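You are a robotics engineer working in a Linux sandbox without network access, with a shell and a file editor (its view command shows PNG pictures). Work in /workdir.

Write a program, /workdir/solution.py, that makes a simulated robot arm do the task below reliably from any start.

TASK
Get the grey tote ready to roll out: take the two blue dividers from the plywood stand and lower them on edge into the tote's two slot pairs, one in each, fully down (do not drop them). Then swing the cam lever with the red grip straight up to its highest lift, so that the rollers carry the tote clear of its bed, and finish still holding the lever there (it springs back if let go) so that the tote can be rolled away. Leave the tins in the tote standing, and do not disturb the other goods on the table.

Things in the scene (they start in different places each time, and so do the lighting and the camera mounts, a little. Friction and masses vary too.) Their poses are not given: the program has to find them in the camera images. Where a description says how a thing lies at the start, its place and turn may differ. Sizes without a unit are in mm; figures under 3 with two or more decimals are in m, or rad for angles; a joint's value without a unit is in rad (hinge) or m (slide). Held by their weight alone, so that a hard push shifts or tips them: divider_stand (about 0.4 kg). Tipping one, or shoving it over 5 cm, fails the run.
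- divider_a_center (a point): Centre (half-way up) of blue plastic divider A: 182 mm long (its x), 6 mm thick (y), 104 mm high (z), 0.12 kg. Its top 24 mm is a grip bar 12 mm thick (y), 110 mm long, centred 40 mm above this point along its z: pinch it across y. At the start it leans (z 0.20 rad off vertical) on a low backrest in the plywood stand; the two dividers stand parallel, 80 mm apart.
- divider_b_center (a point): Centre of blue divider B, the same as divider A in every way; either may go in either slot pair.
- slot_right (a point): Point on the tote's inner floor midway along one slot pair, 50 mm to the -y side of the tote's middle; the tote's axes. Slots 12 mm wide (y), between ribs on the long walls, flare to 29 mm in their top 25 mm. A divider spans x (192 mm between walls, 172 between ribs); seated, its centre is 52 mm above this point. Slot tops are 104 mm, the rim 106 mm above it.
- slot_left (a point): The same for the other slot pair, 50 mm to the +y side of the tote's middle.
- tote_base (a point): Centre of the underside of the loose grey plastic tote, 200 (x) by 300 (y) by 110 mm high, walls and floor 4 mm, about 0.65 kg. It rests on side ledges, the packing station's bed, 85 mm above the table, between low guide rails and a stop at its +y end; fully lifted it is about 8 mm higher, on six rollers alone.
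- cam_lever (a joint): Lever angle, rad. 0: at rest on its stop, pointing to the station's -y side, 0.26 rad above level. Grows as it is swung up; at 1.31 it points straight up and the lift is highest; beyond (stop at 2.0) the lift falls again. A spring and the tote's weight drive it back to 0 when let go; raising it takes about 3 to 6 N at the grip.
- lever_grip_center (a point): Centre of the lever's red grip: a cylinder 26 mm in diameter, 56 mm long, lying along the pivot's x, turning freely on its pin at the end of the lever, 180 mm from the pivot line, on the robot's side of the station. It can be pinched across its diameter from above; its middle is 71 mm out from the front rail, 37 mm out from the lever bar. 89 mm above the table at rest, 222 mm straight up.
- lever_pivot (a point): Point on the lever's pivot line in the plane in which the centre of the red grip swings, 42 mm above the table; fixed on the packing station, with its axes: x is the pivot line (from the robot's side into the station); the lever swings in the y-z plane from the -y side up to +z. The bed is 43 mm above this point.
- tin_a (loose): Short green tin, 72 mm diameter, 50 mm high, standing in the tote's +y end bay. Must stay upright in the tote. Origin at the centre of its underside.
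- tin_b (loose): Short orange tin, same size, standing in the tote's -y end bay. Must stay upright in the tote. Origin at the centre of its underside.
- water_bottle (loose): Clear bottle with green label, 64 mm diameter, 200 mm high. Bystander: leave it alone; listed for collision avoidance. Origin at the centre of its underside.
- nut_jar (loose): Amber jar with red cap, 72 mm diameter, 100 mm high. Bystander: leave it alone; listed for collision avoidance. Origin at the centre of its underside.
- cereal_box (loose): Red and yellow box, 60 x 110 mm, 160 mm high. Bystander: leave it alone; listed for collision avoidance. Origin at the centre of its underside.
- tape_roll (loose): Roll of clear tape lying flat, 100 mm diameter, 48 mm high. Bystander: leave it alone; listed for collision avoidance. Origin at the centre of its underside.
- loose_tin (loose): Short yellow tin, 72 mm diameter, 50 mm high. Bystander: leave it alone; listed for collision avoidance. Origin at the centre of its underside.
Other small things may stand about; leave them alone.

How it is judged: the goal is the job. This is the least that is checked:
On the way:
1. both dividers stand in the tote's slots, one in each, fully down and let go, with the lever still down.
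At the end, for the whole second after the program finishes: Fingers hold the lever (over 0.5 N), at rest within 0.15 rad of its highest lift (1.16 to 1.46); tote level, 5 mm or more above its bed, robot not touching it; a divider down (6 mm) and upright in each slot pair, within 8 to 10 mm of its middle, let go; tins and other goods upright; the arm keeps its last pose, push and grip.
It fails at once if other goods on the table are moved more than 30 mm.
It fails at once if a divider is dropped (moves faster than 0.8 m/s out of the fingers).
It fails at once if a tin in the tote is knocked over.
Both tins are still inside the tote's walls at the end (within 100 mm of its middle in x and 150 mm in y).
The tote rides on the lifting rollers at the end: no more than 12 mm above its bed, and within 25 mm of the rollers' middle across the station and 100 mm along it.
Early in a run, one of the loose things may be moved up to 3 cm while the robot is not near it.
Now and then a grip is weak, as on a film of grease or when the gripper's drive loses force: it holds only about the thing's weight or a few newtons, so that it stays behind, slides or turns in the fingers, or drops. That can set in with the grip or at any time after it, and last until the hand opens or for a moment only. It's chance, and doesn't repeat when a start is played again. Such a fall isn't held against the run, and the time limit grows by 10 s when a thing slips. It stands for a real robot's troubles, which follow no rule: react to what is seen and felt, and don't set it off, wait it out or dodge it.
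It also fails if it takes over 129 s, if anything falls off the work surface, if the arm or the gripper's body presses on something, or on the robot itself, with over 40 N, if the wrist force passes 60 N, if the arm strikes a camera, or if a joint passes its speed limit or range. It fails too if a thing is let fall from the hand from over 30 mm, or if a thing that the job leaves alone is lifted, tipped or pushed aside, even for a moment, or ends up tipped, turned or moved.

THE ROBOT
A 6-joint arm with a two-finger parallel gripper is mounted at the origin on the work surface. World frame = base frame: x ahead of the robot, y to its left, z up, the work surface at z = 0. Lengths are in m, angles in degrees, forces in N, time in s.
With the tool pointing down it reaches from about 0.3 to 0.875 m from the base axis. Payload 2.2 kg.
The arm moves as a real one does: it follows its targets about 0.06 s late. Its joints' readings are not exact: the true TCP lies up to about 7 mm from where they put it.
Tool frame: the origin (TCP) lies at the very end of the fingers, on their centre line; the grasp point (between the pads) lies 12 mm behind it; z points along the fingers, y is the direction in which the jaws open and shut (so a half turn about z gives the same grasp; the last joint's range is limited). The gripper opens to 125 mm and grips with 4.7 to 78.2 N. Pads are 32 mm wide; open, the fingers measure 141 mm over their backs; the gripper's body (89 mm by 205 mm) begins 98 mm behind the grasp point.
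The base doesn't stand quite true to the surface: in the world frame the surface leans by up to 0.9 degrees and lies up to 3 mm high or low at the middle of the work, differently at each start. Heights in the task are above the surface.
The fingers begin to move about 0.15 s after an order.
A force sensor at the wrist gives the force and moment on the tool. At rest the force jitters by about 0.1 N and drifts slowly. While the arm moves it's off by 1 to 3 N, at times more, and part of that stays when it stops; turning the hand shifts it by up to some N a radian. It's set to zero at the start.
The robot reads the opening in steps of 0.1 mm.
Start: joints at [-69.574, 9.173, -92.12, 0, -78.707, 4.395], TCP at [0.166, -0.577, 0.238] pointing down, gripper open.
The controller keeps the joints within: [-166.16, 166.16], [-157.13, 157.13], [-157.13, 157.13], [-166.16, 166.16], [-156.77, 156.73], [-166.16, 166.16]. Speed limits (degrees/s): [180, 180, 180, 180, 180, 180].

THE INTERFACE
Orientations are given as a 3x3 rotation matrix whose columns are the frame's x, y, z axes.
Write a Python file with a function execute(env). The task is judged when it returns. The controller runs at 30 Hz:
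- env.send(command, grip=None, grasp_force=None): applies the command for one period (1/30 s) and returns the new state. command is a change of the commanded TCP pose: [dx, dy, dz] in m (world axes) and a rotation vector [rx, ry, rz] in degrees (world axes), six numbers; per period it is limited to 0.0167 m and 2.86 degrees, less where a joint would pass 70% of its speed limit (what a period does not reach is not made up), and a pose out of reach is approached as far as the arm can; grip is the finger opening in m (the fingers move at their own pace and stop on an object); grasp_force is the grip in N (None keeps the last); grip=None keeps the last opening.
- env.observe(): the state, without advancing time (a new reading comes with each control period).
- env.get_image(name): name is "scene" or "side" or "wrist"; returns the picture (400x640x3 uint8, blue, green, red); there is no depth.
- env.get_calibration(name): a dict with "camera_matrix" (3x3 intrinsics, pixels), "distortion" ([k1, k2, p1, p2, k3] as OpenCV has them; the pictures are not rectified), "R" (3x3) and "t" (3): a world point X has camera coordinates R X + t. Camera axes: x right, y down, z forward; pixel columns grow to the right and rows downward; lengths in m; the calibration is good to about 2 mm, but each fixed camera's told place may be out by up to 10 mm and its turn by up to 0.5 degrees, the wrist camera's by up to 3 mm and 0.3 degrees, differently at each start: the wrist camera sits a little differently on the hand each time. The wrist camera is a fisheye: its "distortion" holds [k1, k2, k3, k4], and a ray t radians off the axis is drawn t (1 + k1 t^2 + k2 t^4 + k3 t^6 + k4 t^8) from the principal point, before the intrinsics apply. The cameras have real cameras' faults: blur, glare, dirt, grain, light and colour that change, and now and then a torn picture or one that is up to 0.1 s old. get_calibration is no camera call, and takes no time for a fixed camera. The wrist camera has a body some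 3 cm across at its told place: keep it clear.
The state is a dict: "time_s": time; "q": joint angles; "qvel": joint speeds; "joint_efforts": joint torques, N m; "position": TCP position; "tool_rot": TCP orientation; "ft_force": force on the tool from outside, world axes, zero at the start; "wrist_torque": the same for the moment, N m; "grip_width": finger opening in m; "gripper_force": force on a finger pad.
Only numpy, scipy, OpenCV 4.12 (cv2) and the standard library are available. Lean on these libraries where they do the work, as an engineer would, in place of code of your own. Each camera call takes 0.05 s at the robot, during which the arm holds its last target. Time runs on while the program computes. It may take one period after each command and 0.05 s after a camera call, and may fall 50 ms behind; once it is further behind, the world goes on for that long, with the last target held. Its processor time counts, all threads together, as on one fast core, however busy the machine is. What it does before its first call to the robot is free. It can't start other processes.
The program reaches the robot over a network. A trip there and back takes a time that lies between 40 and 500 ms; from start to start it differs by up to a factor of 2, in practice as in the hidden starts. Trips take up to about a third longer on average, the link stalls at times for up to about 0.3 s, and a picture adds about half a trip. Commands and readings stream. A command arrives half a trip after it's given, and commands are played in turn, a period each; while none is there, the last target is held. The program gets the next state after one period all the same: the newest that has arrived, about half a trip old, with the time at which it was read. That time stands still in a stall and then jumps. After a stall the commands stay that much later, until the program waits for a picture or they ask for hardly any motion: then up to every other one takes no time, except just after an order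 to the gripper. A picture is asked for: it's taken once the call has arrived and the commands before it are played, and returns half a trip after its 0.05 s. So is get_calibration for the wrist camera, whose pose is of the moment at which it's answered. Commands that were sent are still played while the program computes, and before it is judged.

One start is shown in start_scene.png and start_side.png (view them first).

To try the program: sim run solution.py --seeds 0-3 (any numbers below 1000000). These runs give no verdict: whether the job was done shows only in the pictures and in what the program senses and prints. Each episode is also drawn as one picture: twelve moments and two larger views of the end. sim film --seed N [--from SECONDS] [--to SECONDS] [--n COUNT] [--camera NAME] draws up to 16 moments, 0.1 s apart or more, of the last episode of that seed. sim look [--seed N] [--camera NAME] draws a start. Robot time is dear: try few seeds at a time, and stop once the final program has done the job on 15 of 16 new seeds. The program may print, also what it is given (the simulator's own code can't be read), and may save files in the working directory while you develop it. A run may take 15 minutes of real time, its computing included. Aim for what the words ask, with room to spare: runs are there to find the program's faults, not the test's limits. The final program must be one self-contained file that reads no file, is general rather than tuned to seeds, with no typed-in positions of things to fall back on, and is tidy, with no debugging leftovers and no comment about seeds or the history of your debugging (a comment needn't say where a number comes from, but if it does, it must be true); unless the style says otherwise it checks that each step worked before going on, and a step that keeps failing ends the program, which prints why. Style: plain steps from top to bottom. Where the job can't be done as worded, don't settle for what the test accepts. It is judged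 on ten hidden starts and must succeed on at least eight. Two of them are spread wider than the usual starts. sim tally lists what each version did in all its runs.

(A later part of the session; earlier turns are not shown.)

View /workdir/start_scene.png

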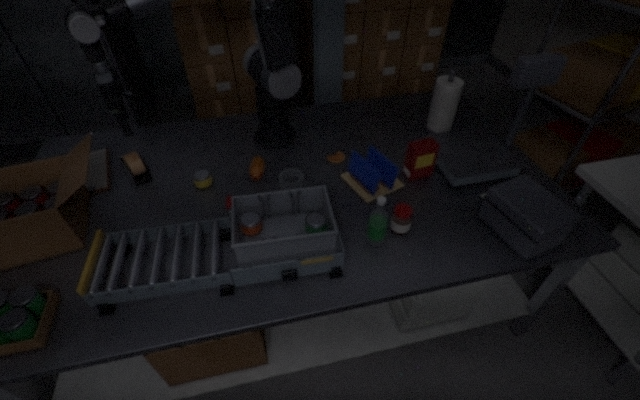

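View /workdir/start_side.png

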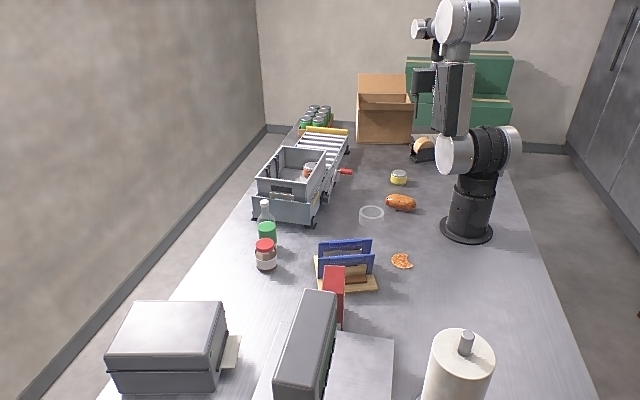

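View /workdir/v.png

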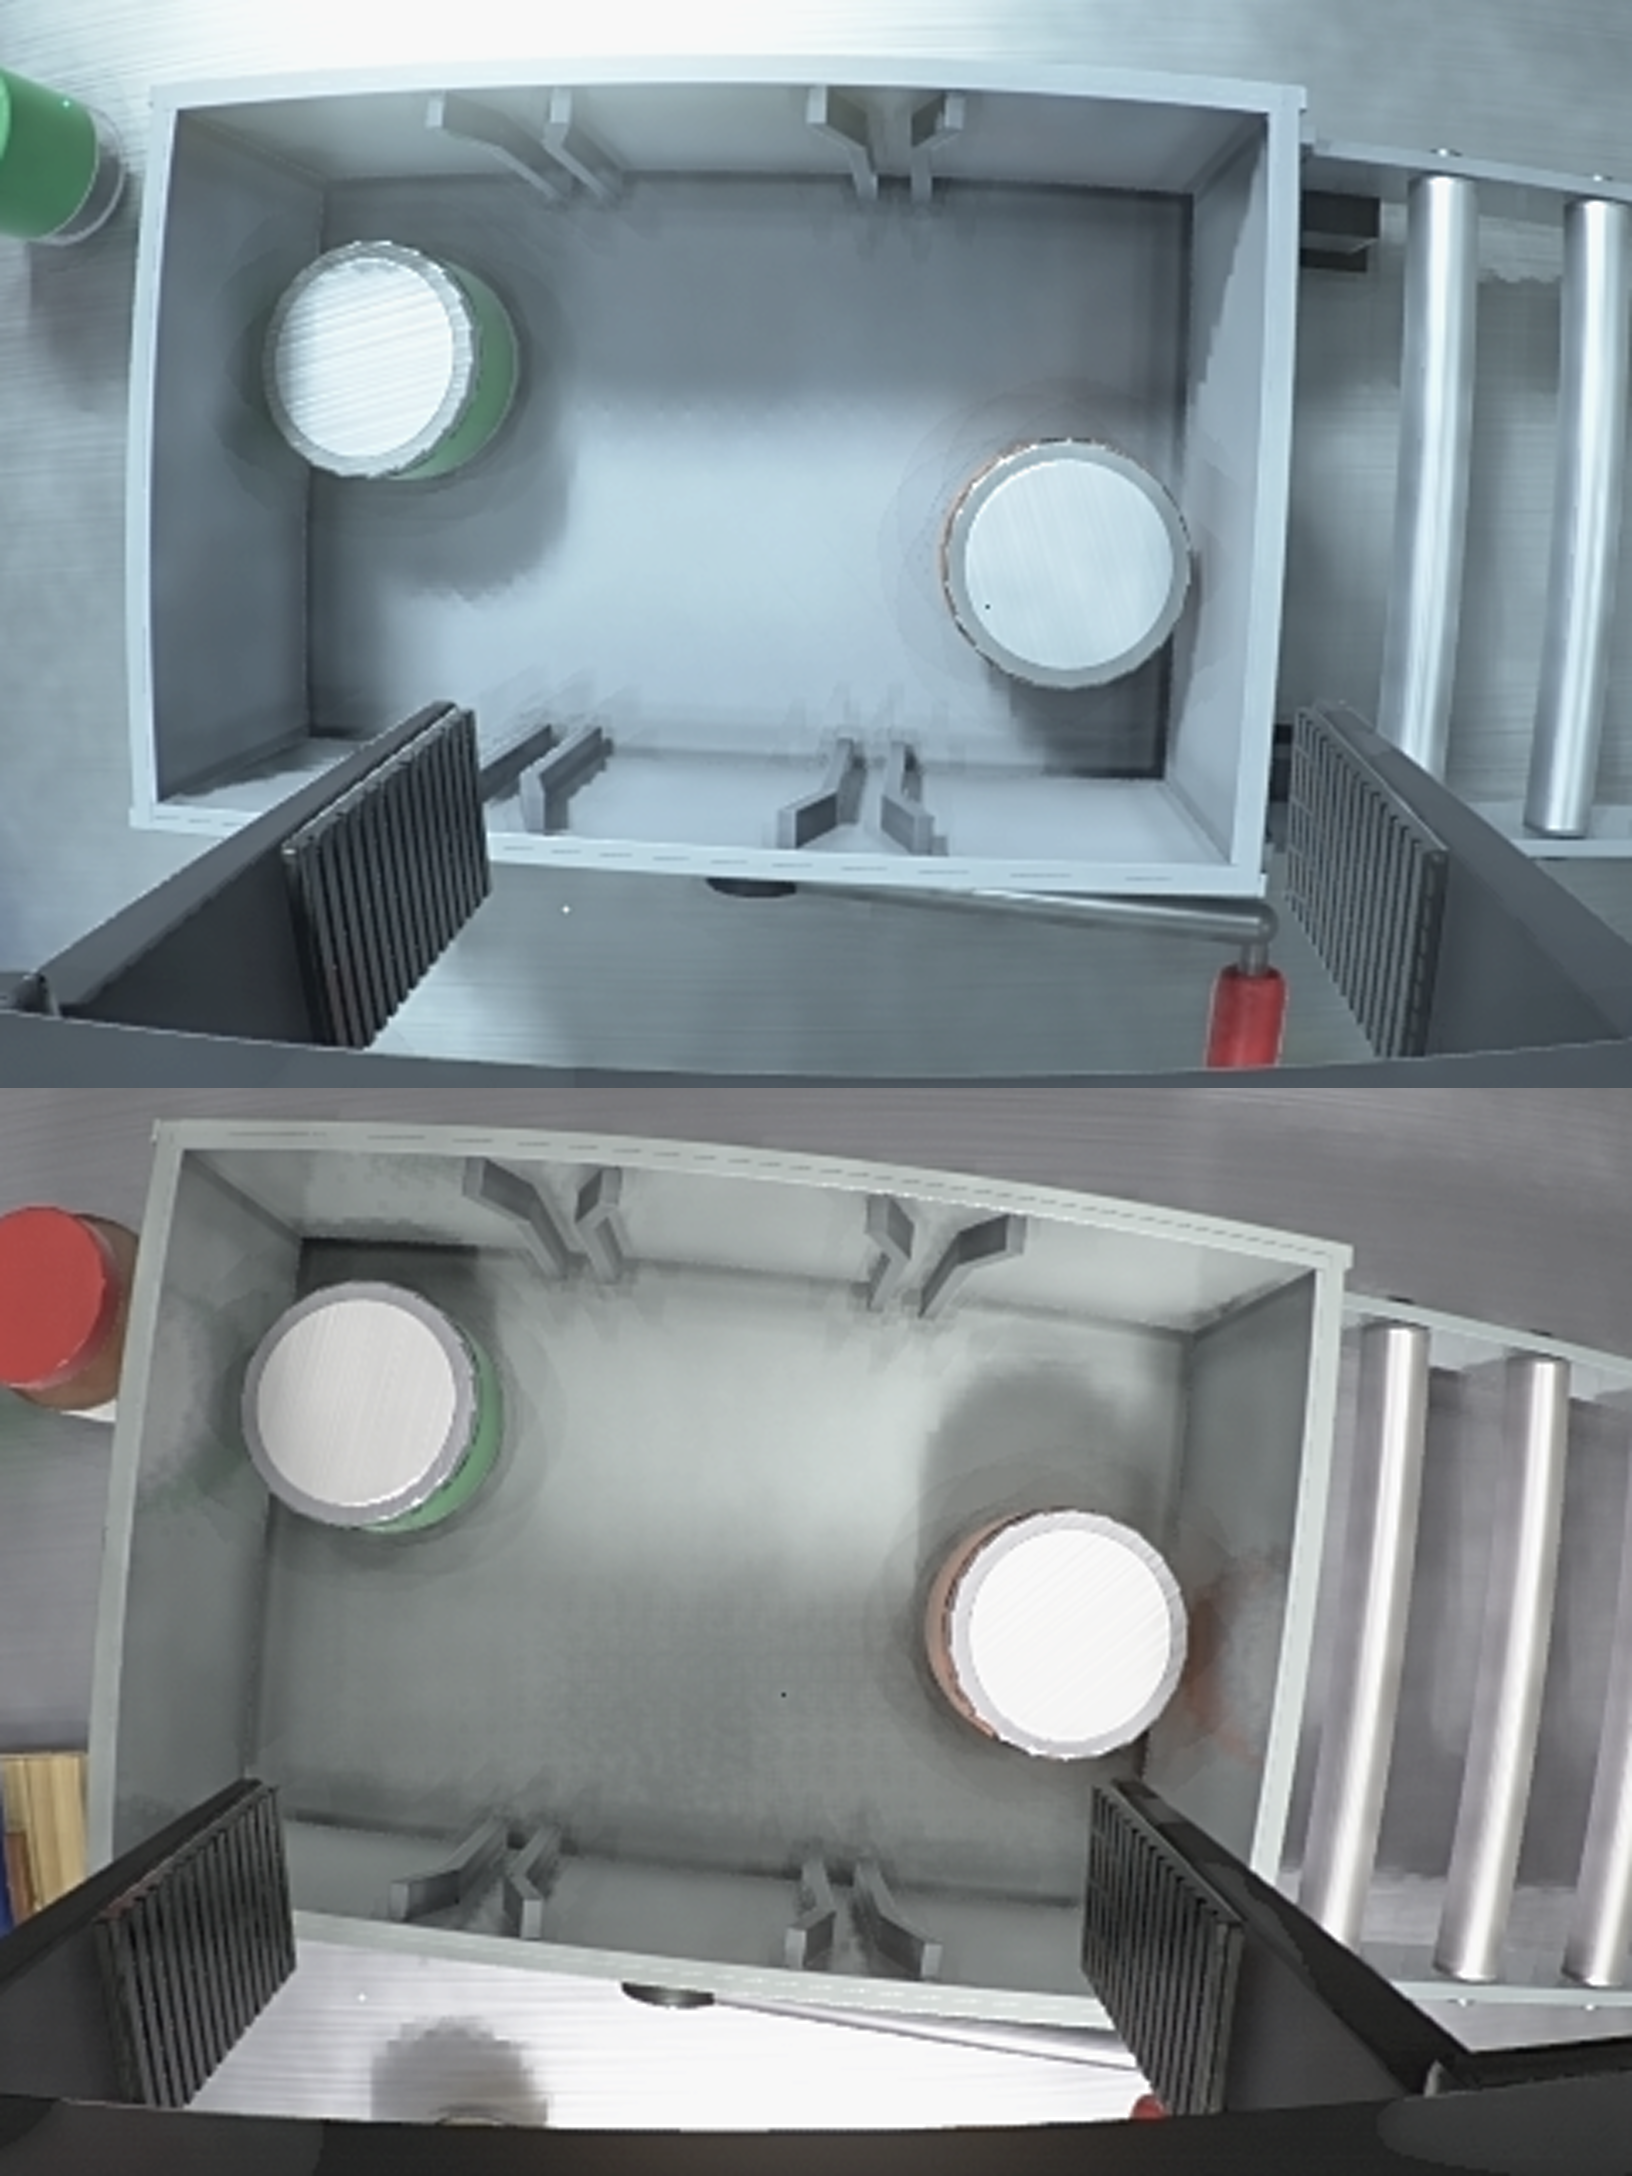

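```bash
cd /workdir; cat > vis.py <<'E'
import itertools
import cv2
import numpy as np
from scipy.optimize import least_squares
from scipy.spatial.transform import Rotation

cv2.setNumThreads(1)

# Sizes in m.
DIVIDER = np.array([0.182, 0.006, 0.104])
BAR = np.array([0.110, 0.012, 0.024])
LEAN = 0.20
DIVIDER_SPACING = 0.080
STAND_FLOOR = 0.012
RIM_HEIGHT = 0.195
RIM_INNER = np.array([0.096, 0.146])
RIM_OUTER = np.array([0.104, 0.154])
RIM_TO_FLOOR = 0.106
GRIP_RADIUS, GRIP_LENGTH, GRIP_HEIGHT = 0.013, 0.056, 0.089


# ---------------------------------------------------------------- geometry

def frame(position=(0, 0, 0), rotvec=(0, 0, 0)):
    """A pose as a 4x4 matrix."""
    pose = np.eye(4)
    pose[:3, :3] = Rotation.from_rotvec(rotvec).as_matrix()
    pose[:3, 3] = position
    return pose


def apply(pose, points):
    return np.asarray(points) @ pose[:3, :3].T + pose[:3, 3]


def yaw_of(pose):
    return np.arctan2(pose[1, 0], pose[0, 0])


def corners(size, centre=(0, 0, 0)):
    return np.array(list(itertools.product((-0.5, 0.5), repeat=3))) * size + centre


# ---------------------------------------------------------------- pictures

class View:
    """A wrist picture with its camera pose, its colour channels and the part not hidden by the hand."""

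    def __init__(self, image, lens, tool, mount, opening):
        self.matrix, self.distortion = lens
        self.tool = tool
        self.camera = tool @ mount
        self.to_camera = np.linalg.inv(self.camera)
        self.free = self.unhidden(image.shape[:2], opening)
        colour = cv2.GaussianBlur(image.astype(np.float32), (0, 0), 0.7)
        sample = colour[::4, ::4][self.free[::4, ::4] > 0]
        tint = np.median((sample + 1) / (sample.mean(axis=1, keepdims=True) + 1), axis=0)
        blue, green, red = cv2.split(colour * (100 / tint / np.median(sample)).astype(np.float32))
        self.grey = np.log((blue + green + red) / 3 + 10)
        self.blue = (blue - red) / 100
        self.red = (red - green) / 100
        self.is_blue = (blue > 1.35 * red + 5) & (blue > 1.2 * green + 3) & (self.free > 0)
        self.is_red = (red > 1.6 * green + 5) & (green < 1.35 * blue + 5) & (self.free > 0)

    def project(self, points):
        local = apply(self.to_camera, points)
        flat = local[:, :2] / np.maximum(local[:, 2:], 1e-3)
        return cv2.fisheye.distortPoints(flat[None], self.matrix, self.distortion)[0]

    def on_level(self, pixels, height):
        """Where the rays through the pixels meet a level plane."""
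        flat = cv2.fisheye.undistortPoints(np.array(pixels, float).reshape(1, -1, 2), self.matrix, self.distortion)[0]
        rays = np.c_[flat, np.ones(len(flat))] @ self.camera[:3, :3].T
        return self.camera[:3, 3] + rays * (height - self.camera[2, 3]) / rays[:, 2:]

    def outline(self, points):
        return cv2.convexHull(np.round(self.project(points)).astype(np.int32))

    def unhidden(self, shape, opening):
        hand = np.zeros(shape, np.uint8)
        hand[305:] = 1
        for side in (-1, 1):
            finger = [(x, side * (opening / 2 + y), z) for x in (-0.016, 0.016)
                      for y, z in ((0, 0), (0.008, 0), (0, -0.11), (0.03, -0.11))]
            cv2.fillConvexPoly(hand, self.outline(apply(self.tool, finger)), 1)
        return cv2.erode(1 - hand, np.ones((17, 17), np.uint8))


def read(channel, pixels, nearest=False):
    """Picture values at an array of pixel positions; zero outside the picture."""
    grid = np.atleast_2d(pixels[..., 0]).astype(np.float32), np.atleast_2d(pixels[..., 1]).astype(np.float32)
    values = cv2.remap(channel, *grid, cv2.INTER_NEAREST if nearest else cv2.INTER_LINEAR)
    return values.reshape(pixels.shape[:-1])


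def match_edges(view, channel, pose, points, along, outward, reach, signed):
    """Search across each model edge point for the picture's edge.

    Returns the points with an edge, the edges' pixels and normals, and how many points were in sight."""
    pixels = view.project(apply(pose, points))
    tangent = view.project(apply(pose, points + 0.001 * along)) - pixels
    tangent /= np.linalg.norm(tangent, axis=1, keepdims=True) + 1e-9
    normal = tangent[:, ::-1] * (1, -1)
    away = view.project(apply(pose, points + 0.001 * outward)) - pixels
    normal *= np.where(np.sum(normal * away, axis=1) < 0, -1, 1)[:, None]
    steps = np.arange(-reach - 1, reach + 1.01, 0.5)
    lines = pixels[:, None] + steps[:, None] * normal[:, None]
    seen = read(view.free, lines, nearest=True).all(axis=1)
    profile = np.mean([read(channel, lines + k * tangent[:, None]) for k in (-1.5, 0, 1.5)], axis=0)
    fall = profile[:, :-2] - profile[:, 2:]
    if not signed:
        fall = np.abs(fall)
    steps = steps[1:-1]
    peaks = (fall[:, 1:-1] >= fall[:, :-2]) & (fall[:, 1:-1] > fall[:, 2:])
    merit = peaks * fall[:, 1:-1] * np.exp(-0.5 * (steps[1:-1] / reach) ** 2)
    rows, best = np.arange(len(points)), merit.argmax(axis=1) + 1
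    before, top, after = (fall[rows, best + k] for k in (-1, 0, 1))
    offset = steps[best] + 0.25 * (after - before) / np.maximum(2 * top - before - after, 1e-6)
    found = seen & (merit.max(axis=1) > 0.015)
    return points[found], (pixels + offset[:, None] * normal)[found], normal[found], seen.sum()


def fit_pose(views, edges, channel, guess, spread, reaches):
    """Refine a pose until the model's edges lie on those in the pictures.

    spread is the doubt in the guess along and about its own axes. Returns the pose and the share of
    the visible edge points that agree with it."""
    def pose_for(change):
        return guess @ frame(*np.split(change * spread, 2))

    def misses(change):
        pose = pose_for(change)
        return np.concatenate([np.sum((view.project(apply(pose, points)) - pixels) * normal, axis=1)
                               for view, points, pixels, normal in matches])

    def cost(change):
        return np.r_[np.arcsinh(misses(change) / 0.5) * 0.5, 0.7 * change]

    change = np.zeros(6)
    for reach in reaches:
        matches, in_sight = [], 0
        for view in views:
            model = edges(view, pose_for(change))
            if len(model[0]):
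                *match, seen = match_edges(view, getattr(view, channel), pose_for(change), *model, reach, channel != "grey")
                in_sight += seen
                if len(match[0]):
                    matches.append((view, *match))
        if sum(len(match[1]) for match in matches) < 12:
            return guess, 0.0
        change = least_squares(cost, change, max_nfev=8, xtol=1e-3).x
    return pose_for(change), np.sum(np.abs(misses(change)) < 1.2) / in_sight


def edge_points(start, end, outward, spacing=0.005):
    """Points along an edge, each with the edge's direction and the way out of the body."""
    start, end = np.array(start, float), np.array(end, float)
    length = np.linalg.norm(end - start)
    count = max(int(length / spacing), 3)
    points = start + (np.arange(count)[:, None] + 0.5) / count * (end - start)
    return np.hstack([points, np.tile((end - start) / length, (count, 1)), np.tile(outward, (count, 1))])


# ---------------------------------------------------------------- the tote (frame: middle of its rim)

def rim_edges(view, pose):
    rows = []
    for (x, y), side in itertools.product((RIM_INNER, RIM_OUTER), (-1, 1)):
        rows.append(edge_points((side * x, -y, 0), (side * x, y, 0), (side, 0, 0)))
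        rows.append(edge_points((-x, side * y, 0), (x, side * y, 0), (0, side, 0)))
    return np.hsplit(np.vstack(rows), 3)


def search_rim(view):
    """Rough tote poses, best first: the rim as four bright bands in a top view at its height."""
    cell, count = 0.002, 440
    middle = view.on_level([(320, 150)], RIM_HEIGHT)[0]
    axis = (np.arange(count) - (count - 1) / 2) * cell
    x, y = np.meshgrid(axis, axis)
    pixels = view.project(middle + np.c_[x.ravel(), y.ravel(), np.zeros(x.size)]).reshape(count, count, 2)
    top = read(view.grey, pixels)
    top[read(view.free, pixels, nearest=True) == 0] = np.nan
    half = np.round((RIM_INNER + RIM_OUTER) / 2 / cell).astype(int)
    found = []
    for degrees in range(-45, 46, 2):
        turn = cv2.getRotationMatrix2D(((count - 1) / 2,) * 2, degrees, 1)
        turned = cv2.warpAffine(top, turn, (count, count), borderValue=np.nan)
        score = 1
        for across, box in ((1, (1, 2 * half[1])), (0, (2 * half[0], 1))):
            rise = np.roll(turned, -1, across) - np.roll(turned, 1, across)
            rise = np.nan_to_num(np.clip(rise, -0.08, 0.08))
            bright = np.roll(rise, 2, across) - np.roll(rise, -2, across)
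            band = cv2.blur(bright + 0.5 * np.abs(bright), box).clip(0) + 0.005
            score = score * np.roll(band, half[1 - across], across) * np.roll(band, -half[1 - across], across)
        _, best, _, (column, row) = cv2.minMaxLoc(score)
        found.append((best, frame(middle, (0, 0, np.radians(degrees))) @ frame((axis[column], axis[row], 0))))
    return [pose for _, pose in sorted(found, key=lambda item: -item[0])[:3]]


def fit_tote(views, guess, reaches=(3, 3, 2)):
    return fit_pose(views, rim_edges, "grey", guess, (0.004, 0.004, 0.004, 0.005, 0.005, 0.02), reaches)


# ---------------------------------------------------------------- the dividers (frame: centre)

BOXES = ((DIVIDER, np.zeros(3)), (BAR, np.array([0, 0, (DIVIDER[2] - BAR[2]) / 2])))


def divider_edges(view, pose, lowest=0.0):
    """The divider's outline as the camera sees it, from the height lowest upwards."""
    eye = apply(np.linalg.inv(pose), view.camera[:3, 3])
    rows = []
    for index, (size, centre) in enumerate(BOXES):
        other = view.outline(apply(pose, corners(*BOXES[1 - index])))
        for (a, b, c), sign_a, sign_b in itertools.product(((0, 1, 2), (1, 2, 0), (2, 0, 1)), (-1, 1), (-1, 1)):
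            face_a, face_b, along = sign_a * np.eye(3)[a], sign_b * np.eye(3)[b], np.eye(3)[c] * size / 2
            middle = centre + (face_a + face_b) * size / 2
            if ((eye - middle) @ face_a > 0) == ((eye - middle) @ face_b > 0):
                continue
            edge = edge_points(middle - along, middle + along, face_a + face_b, 0.001 if c == 1 else 0.005)
            covered = [cv2.pointPolygonTest(other, tuple(pixel), True) > 1 for pixel in view.project(apply(pose, edge[:, :3]))]
            rows.append(edge[~np.array(covered) & (edge[:, 2] >= lowest)])
    return np.hsplit(np.vstack(rows), 3)


def in_stand(foot, yaw, offset):
    """Pose of a divider leaning to its +y side, offset across the stand from the point foot."""
    return frame(foot, (0, 0, yaw)) @ frame((0, offset, 0), (-LEAN, 0, 0)) @ frame((0, 0, DIVIDER[2] / 2))


def search_dividers(view):
    """Rough poses of the two dividers in the stand, the front one first, and their overlap with the blue pixels."""
    blue = cv2.morphologyEx(view.is_blue.astype(np.uint8), cv2.MORPH_OPEN, np.ones((2, 2), np.uint8))
    count, labels, _, _ = cv2.connectedComponentsWithStats(cv2.dilate(blue, np.ones((61, 61), np.uint8)))
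    if blue.sum() < 300:
        return None, 0.0
    blue[labels != np.bincount(labels[blue > 0]).argmax()] = 0

    def centroid(mask):
        moments = cv2.moments(mask, True)
        return view.on_level([np.array([moments["m10"], moments["m01"]]) / max(moments["m00"], 1)], 0.07)[0]

    def draw(x, y, yaw):
        poses = [in_stand((x, y, STAND_FLOOR), yaw, side * DIVIDER_SPACING / 2) for side in (-1, 1)]
        mask = np.zeros_like(blue)
        for pose in poses:
            cv2.fillConvexPoly(mask, view.outline(apply(pose, corners(DIVIDER))), 1)
        return mask & view.free, poses

    def overlap(place):
        mask = draw(*place)[0]
        return cv2.countNonZero(mask & blue) / cv2.countNonZero(mask | blue)

    target, places = centroid(blue), []
    for yaw in np.radians(np.arange(0, 360, 8)):
        x, y, _ = 2 * target - centroid(draw(*target[:2], yaw)[0])
        places.append((x, y, yaw))
    from scipy.optimize import minimize
    fits = [minimize(lambda place: -overlap(place), start, method="Nelder-Mead",
                     options={"initial_simplex": start + np.vstack([np.zeros(3), np.diag([0.008, 0.008, 0.06])]), "maxfev": 45})
            for start in sorted(places, key=overlap)[-4:]]
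    print([(np.round(f.x,3),round(-f.fun,2)) for f in fits])
    best = min(fits, key=lambda fit: fit.fun)
    return draw(*best.x)[1], -best.fun


def fit_divider(views, guess, spread=(0.005, 0.005, 0.004, 0.01, 0.005, 0.04), reaches=(8, 4, 2)):
    return fit_pose(views, divider_edges, "blue", guess, spread, reaches)
E
cat > t1.py <<'E'
from vis import *
import pickle,glob,time
np.set_printoptions(precision=4,suppress=True)
def mk(o):
    n,im,c,s=o
    tool=np.eye(4);tool[:3,:3]=s['tool_rot'];tool[:3,3]=s['position']
    cam=np.eye(4);cam[:3,:3]=c['R'];cam[:3,3]=c['t']
    v=View(im,(c['camera_matrix'],c['distortion']),tool,np.linalg.inv(tool)@np.linalg.inv(cam),s['grip_width']);v.im=im.copy();return v
def desc(p): return np.r_[p[:3,3]*1000,Rotation.from_matrix(p[:3,:3]).as_euler('xyz',degrees=True)].round(1)
def dr(v,pose,e,col=(0,255,255)):
    for p in v.project(apply(pose,e(v,pose)[0])): cv2.circle(v.im,tuple(np.round(p).astype(int).tolist()),0,col,-1)
if __name__=='__main__':
  rows=[]
  for f in sorted(glob.glob('d/q*')):
    o=pickle.load(open(f,'rb'));V=[mk(x) for x in o[2:]]
    t=time.process_time();g=search_rim(V[0]);print('rim',time.process_time()-t,[desc(x) for x in g])
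    p,q=fit_tote(V[:1],g[0]);print(desc(p),q,time.process_time()-t)
    for vs in (V[1:2],V[2:3],V[:3]):
        p2,q=fit_tote(vs,p);print('   ',desc(p2),q)
    dr(V[0],p2,rim_edges)
    t=time.process_time();ds,q=search_dividers(V[3]);print('div',time.process_time()-t,q)
    for d in ds:
        print(desc(d))
        for vs in (V[3:4],V[4:5],V[3:5]):
            d2,q=fit_divider(vs,d);print('   ',desc(d2),q)
        for v in V[3:]: dr(v,d2,divider_edges)
    for v in V: v.im[v.free==0]//=2
    rows.append(np.hstack([V[i].im for i in (0,3,4)])[:330])
  cv2.imwrite('v.png',np.vstack(rows))
E
python3 t1.py
```

View /workdir/v.png

```text
rim 0.49357402100000014 [array([698.7, -18.1, 195. ,   0. ,   0. ,  -3. ]), array([697.2, -16.5, 195. ,   0. ,   0. ,  -5. ]), array([698.5, -17.4, 195. ,   0. ,   0. ,  -1. ])]
[701.9 -16.4 186.    0.8   0.7  -2.8] 0.9444444444444444 0.513177249
    [700.2 -16.6 186.9   0.8   0.4  -2.9] 0.9507575757575758
    [701.8 -17.6 185.5   0.8   0.5  -2.8] 0.9645669291338582
    [701.6 -16.7 186.9   0.6   0.8  -2.8] 0.8227571115973742
[(array([0.479, 0.251, 6.003]), np.float64(0.36)), (array([0.479, 0.25 , 6.012]), np.float64(0.36)), (array([0.488, 0.25 , 6.077]), np.float64(0.35)), (array([0.484, 0.249, 6.038]), np.float64(0.36))]
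div 0.06433819499999993 0.3601923076923077
[470.8 222.1  63.  -11.5   0.  -16.1]
    [476.9 220.2  55.5 -11.2  -0.  -16.3] 0.9342105263157895
    [476.5 219.5  54.8 -11.4  -0.1 -16.1] 0.97
    [476.9 220.2  56.2 -10.9  -0.  -16.2] 0.9325842696629213
[493.  299.   63.  -11.5   0.  -16.1]
    [491.7 299.1  56.6 -11.4  -0.  -16.3] 1.0
    [491.  298.8  56.2 -11.6   0.  -16.4] 1.0
    [491.3 298.9  56.9 -11.5   0.  -16.4] 0.9926470588235294
rim 0.5037651840000001 [array([670.6, -61.4, 195. ,   0. ,   0. ,   3. ]), array([669.1, -59.4, 195. ,   0. ,   0. ,   1. ]), array([666.1, -61.7, 195. ,   0. ,   0. ,   5. ])]
[670.6 -64.8 188.8   0.1  -0.1   3.4] 0.9645569620253165 0.526881763
    [669.4 -65.6 189.9   0.4   0.    3.5] 0.958904109589041
    [671.4 -65.9 188.1   0.3  -0.1   3.4] 0.9844961240310077
    [670.5 -65.5 189.2   0.4   0.    3.4] 0.8539682539682539
[(array([0.483, 0.288, 2.808]), np.float64(0.39)), (array([0.473, 0.256, 5.945]), np.float64(0.3)), (array([0.469, 0.259, 5.882]), np.float64(0.29)), (array([0.487, 0.286, 2.807]), np.float64(0.39))]
div 0.064688415 0.3911077618688772
[492.3 316.   63.  -11.5   0.  160.9]
    [505.1 316.   58.2  -9.9   0.  160.6] 0.9528301886792453
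    [496.3 307.3  60.9 -11.4   0.1 161.2] 0.49122807017543857
    [505.6 317.4  48.8  -9.6   0.1 160.6] 0.90625
[466.1 240.4  63.  -11.5   0.  160.9]
    [474.  244.7  56.3 -11.4  -0.1 160.4] 0.75
    [471.6 238.3  66.1 -11.4  -0.3 159.5] 0.19230769230769232
    [474.6 245.   54.  -11.4   0.  160.5] 0.7612903225806451
rim 0.5046255729999998 [array([624.1, -20.1, 195. ,   0. ,   0. ,  -7. ]), array([622. , -21.8, 195. ,   0. ,   0. ,  -5. ]), array([615.8, -20.8, 195. ,   0. ,   0. ,  -9. ])]
[624.6 -19.6 189.6  -0.1   0.7  -6.4] 0.936986301369863 0.5257455109999998
    [622.7 -19.9 190.7   0.    1.   -6.4] 0.9848942598187311
    [624.9 -20.8 189.7  -0.2   0.8  -6.4] 0.9873817034700315
    [624.5 -20.1 190.9  -0.3   1.1  -6.5] 0.7748279252704031
[(array([0.452, 0.313, 6.323]), np.float64(0.64)), (array([0.485, 0.317, 0.112]), np.float64(0.53)), (array([0.467, 0.319, 0.164]), np.float64(0.55)), (array([0.457, 0.314, 0.087]), np.float64(0.63))]
div 0.062298854999999875 0.6389446515629481
[453.1 283.2  63.  -11.5   0.    2.3]
    [463.9 283.5  57.  -11.6   0.3   2.9] 1.0
    [448.3 283.8  61.7 -11.6   0.1   2.9] 0.40540540540540543
    [464.1 283.9  54.1 -11.6   0.3   2.9] 0.8979591836734694
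[449.9 363.1  63.  -11.5   0.    2.3]
    [451.  362.8  57.  -11.5   0.3   3. ] 0.9875
    [451.6 364.   57.  -11.6   0.3   2.8] 1.0
    [451.3 363.7  56.1 -11.7   0.3   2.6] 0.9935064935064936
rim 0.5075662859999999 [array([654.7, -20.6, 195. ,   0. ,   0. ,  -1. ]), array([654.6, -21.3, 195. ,   0. ,   0. ,   1. ]), array([654.7, -21.7, 195. ,   0. ,   0. ,  -3. ])]
[656.9 -20.9 191.9   0.2   0.8  -0.4] 0.8909090909090909 0.5314400549999996
    [656.2 -21.2 192.4   0.6   1.   -0.4] 0.9491525423728814
    [658.4 -22.3 192.    0.4   1.   -0.3] 0.9769736842105263
    [656.7 -21.3 193.1   0.1   1.2  -0.4] 0.7933333333333333
[(array([0.391, 0.373, 0.02 ]), np.float64(0.53)), (array([0.386, 0.375, 6.285]), np.float64(0.54)), (array([0.384, 0.375, 0.015]), np.float64(0.54)), (array([0.393, 0.409, 3.186]), np.float64(0.45))]
div 0.06548228499999986 0.5362737015663643
[384.8 344.9  63.  -11.5   0.    0.9]
    [390.  341.8  63.4 -11.5   0.4   2.1] 1.0
    [390.7 342.6  64.  -11.4   0.4   2.2] 1.0
    [390.2 342.3  63.5 -11.5   0.5   2.1] 1.0
[383.5 424.9  63.  -11.5   0.    0.9]
    [384.7 421.7  63.2 -11.4   0.4   2.4] 1.0
    [385.5 422.3  64.7 -11.6   0.4   2.1] 1.0
    [385.2 422.2  64.  -11.5   0.4   2. ] 0.9920634920634921
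rim 0.48976985799999984 [array([ 632.6, -100.7,  195. ,    0. ,    0. ,   -3. ]), array([634.1, -97.4, 195. ,   0. ,   0. ,  -5. ]), array([ 635.5, -100. ,  195. ,    0. ,    0. ,   -1. ])]
[ 632.7 -101.8  188.9    0.4    0.3   -2.6] 0.9727520435967303 0.5075554840000001
    [ 631.5 -102.1  189.5    0.8    0.3   -2.6] 0.9492537313432836
    [ 634.  -102.8  189.7    0.5    0.3   -2.7] 0.9035087719298246
    [ 632.7 -101.7  190.     0.1    0.6   -2.8] 0.6990384615384615
[(array([0.424, 0.405, 0.449]), np.float64(0.94)), (array([0.423, 0.405, 0.467]), np.float64(0.94)), (array([0.424, 0.406, 0.459]), np.float64(0.94)), (array([0.423, 0.405, 0.461]), np.float64(0.94))]
div 0.07255605799999998 0.9417788516856518
[436.4 378.7  63.  -11.5   0.   26.4]
    [440.2 379.6  59.9 -11.4   0.   26.2] 1.0
    [441.6 381.4  60.9 -11.4  -0.   26.2] 1.0
    [440.9 381.1  57.1 -11.7  -0.3  26. ] 0.9096774193548387
[400.8 450.4  63.  -11.5   0.   26.4]
    [402.8 450.   60.4 -11.4   0.1  26.6] 1.0
    [403.9 451.7  61.8 -11.5   0.   26.2] 1.0
    [403.6 451.7  60.1 -11.6  -0.2  26. ] 0.9574468085106383
```

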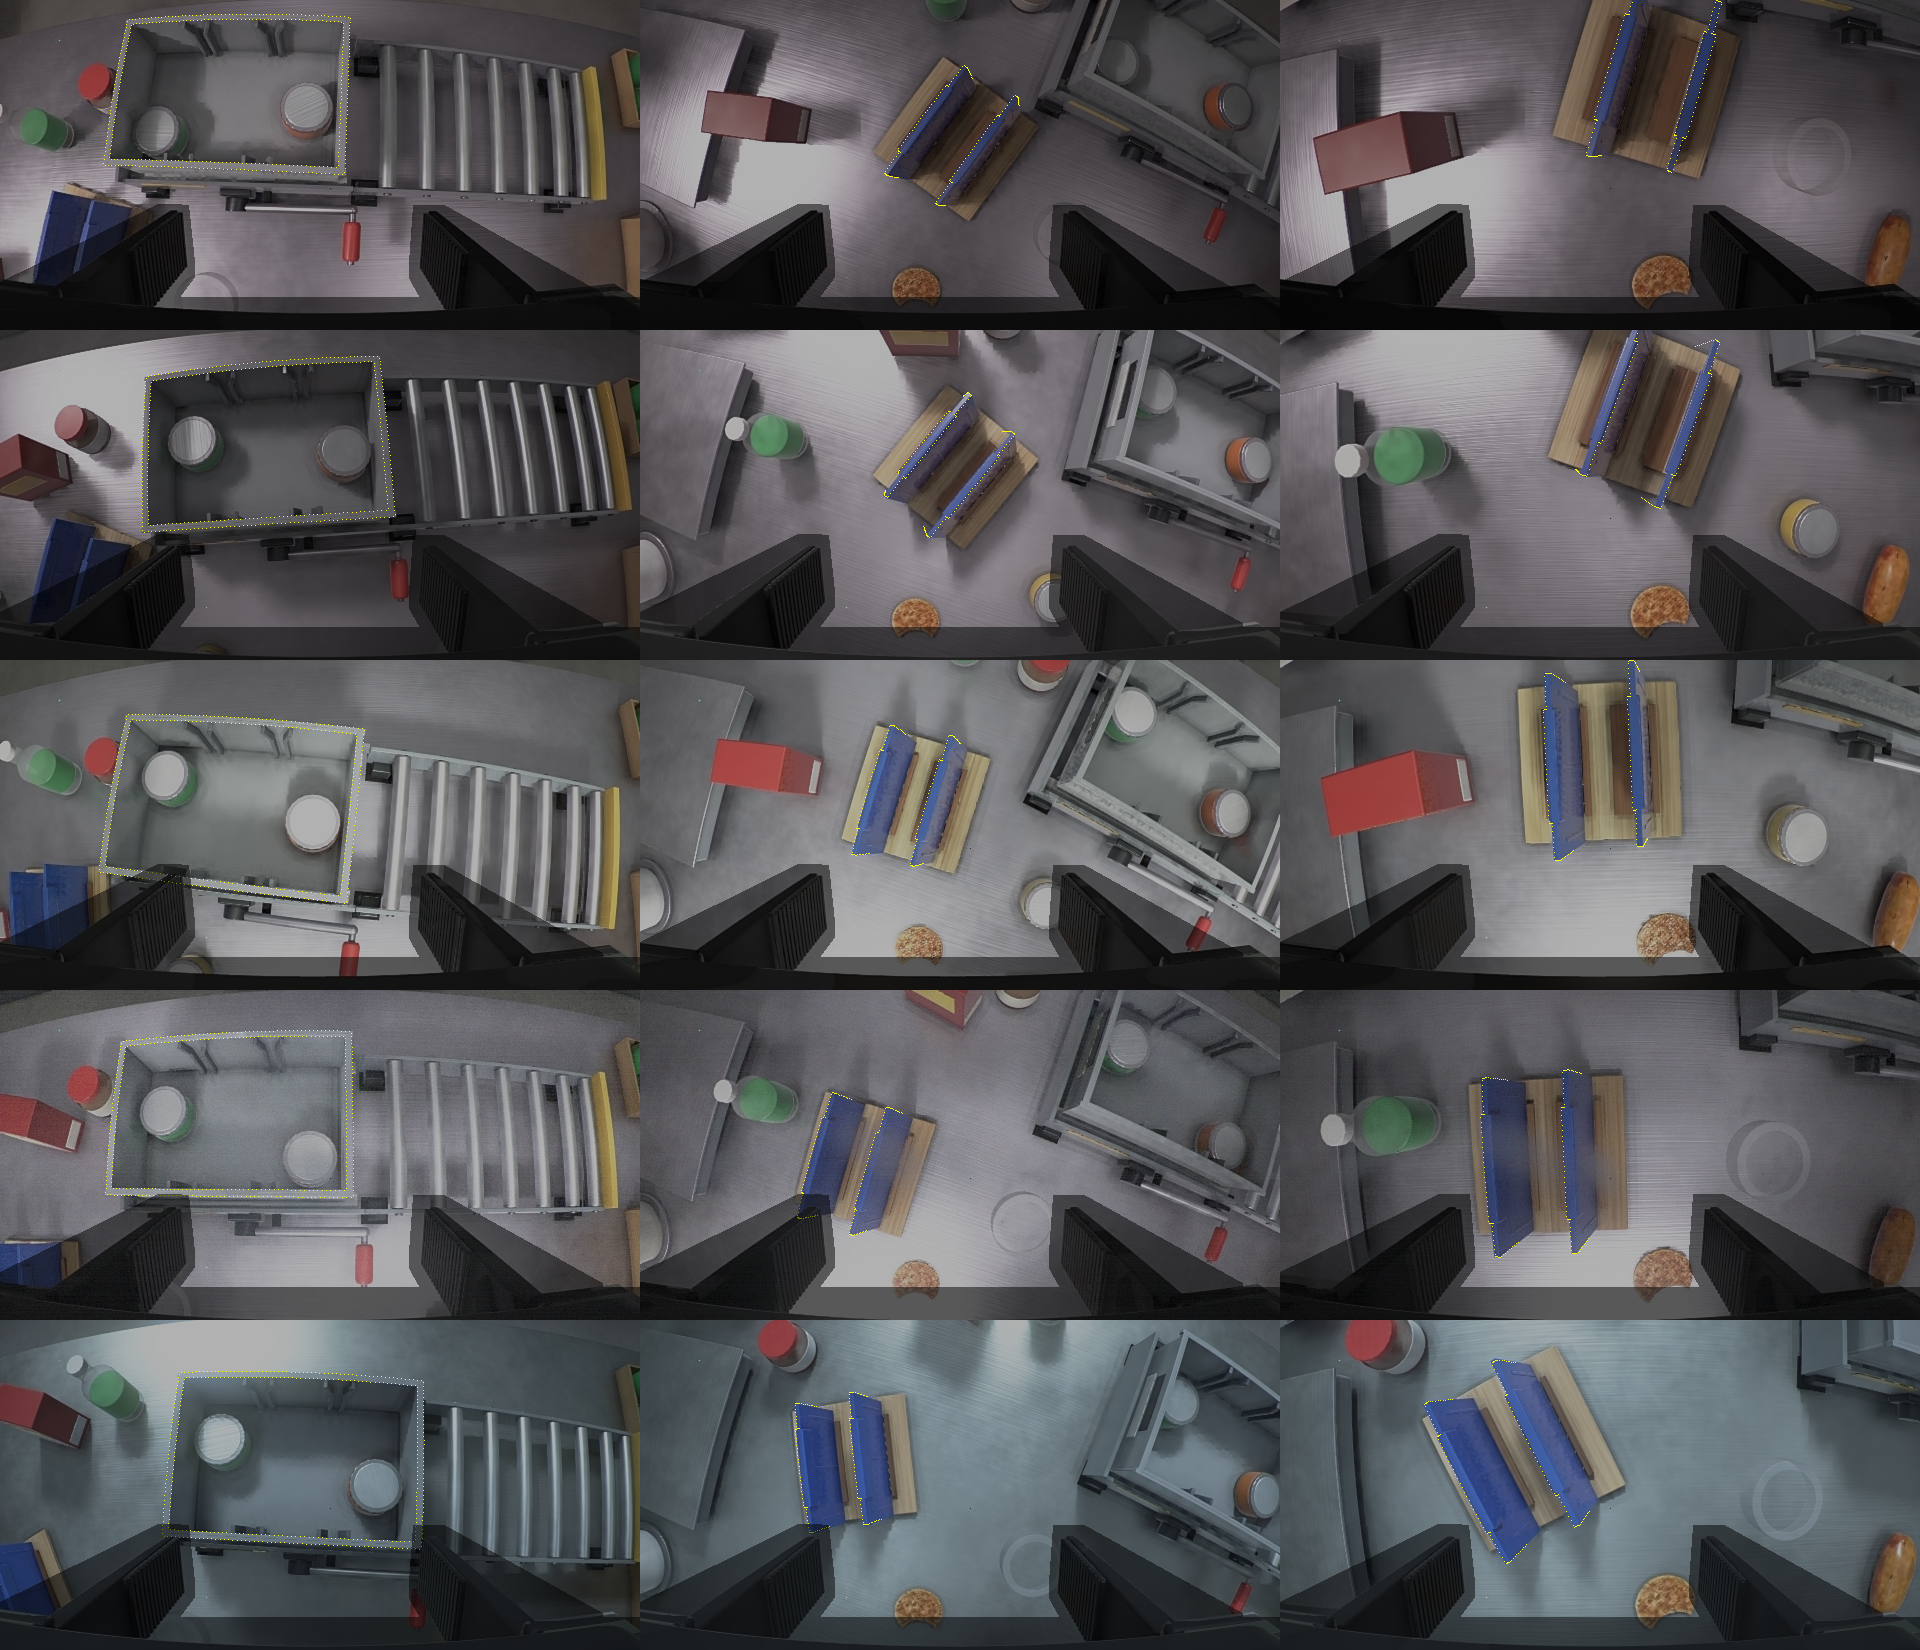

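```bash
cd /workdir; cat > t2.py <<'E'
from t1 import *
rows=[]
for f in sorted(glob.glob('d/q*')):
    o=pickle.load(open(f,'rb'));V=[mk(x) for x in o[2:]]
    p,q=fit_tote(V[:1],search_rim(V[0])[0]);p,q=fit_tote(V[:3],p)
    for v in V[:2]:
        n,l,st,c=cv2.connectedComponentsWithStats(v.is_red.astype(np.uint8))
        print([((apply(np.linalg.inv(p),v.on_level([c[i]],p[2,3]-.106))[0]*1000).round(),int(st[i,4])) for i in range(1,n) if st[i,4]>100])
    ims=[]
    for v in V[3:]:
        b,g,r=cv2.split(cv2.GaussianBlur(v.im.astype(np.float32),(0,0),1));m=((g>1.35*r+5)&(g>1.15*b+3)).astype(np.uint8)
        n,l,st,c=cv2.connectedComponentsWithStats(m)
        print('  green',[([(v.on_level([c[i]],h)[0,:2]*1000).round() for h in (.07,.1,.13)],int(st[i,4])) for i in range(1,n) if st[i,4]>300])
        im=v.im.copy();im[v.is_blue]=(255,255,0);im[v.is_red]=(255,0,255);im[m>0]=(0,255,255);ims.append(im)
    im=V[0].im.copy();im[V[0].is_blue]=(255,255,0);im[V[0].is_red]=(255,0,255)
    rows.append(np.hstack(ims+[im])[:320])
cv2.imwrite('v.png',np.vstack(rows))
E
python3 t2.py
```

View /workdir/v.png

```text
[(array([  51.,  255., -108.]), 939), (array([-184., -175., -107.]), 614)]
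[(array([  50.,  269., -108.]), 723), (array([-186., -175., -107.]), 857)]
  green []
  green []
[(array([  83.,  324., -108.]), 115), (array([  54.,  467., -109.]), 591), (array([  33.,  396., -109.]), 240), (array([-186., -175., -105.]), 619)]
[(array([  94.,  320., -108.]), 169), (array([-187., -175., -105.]), 961)]
  green [([array([440., 549.]), array([442., 534.]), array([443., 519.])], 1076)]
  green [([array([441., 551.]), array([441., 535.]), array([441., 520.])], 1967)]
[(array([  72.,  245., -103.]), 972), (array([-172., -174., -110.]), 224)]
[(array([  71.,  262., -103.]), 589)]
  green []
  green []
[(array([  85.,  275., -104.]), 922), (array([  32.,  388., -106.]), 2113)]
[(array([  84.,  269., -104.]), 696), (array([-179., -179., -110.]), 262)]
  green [([array([435., 561.]), array([436., 545.]), array([438., 530.])], 964)]
  green [([array([438., 560.]), array([438., 544.]), array([439., 528.])], 1565)]
[(array([  97.,  480., -106.]), 2415)]
[]
  green []
  green []
```

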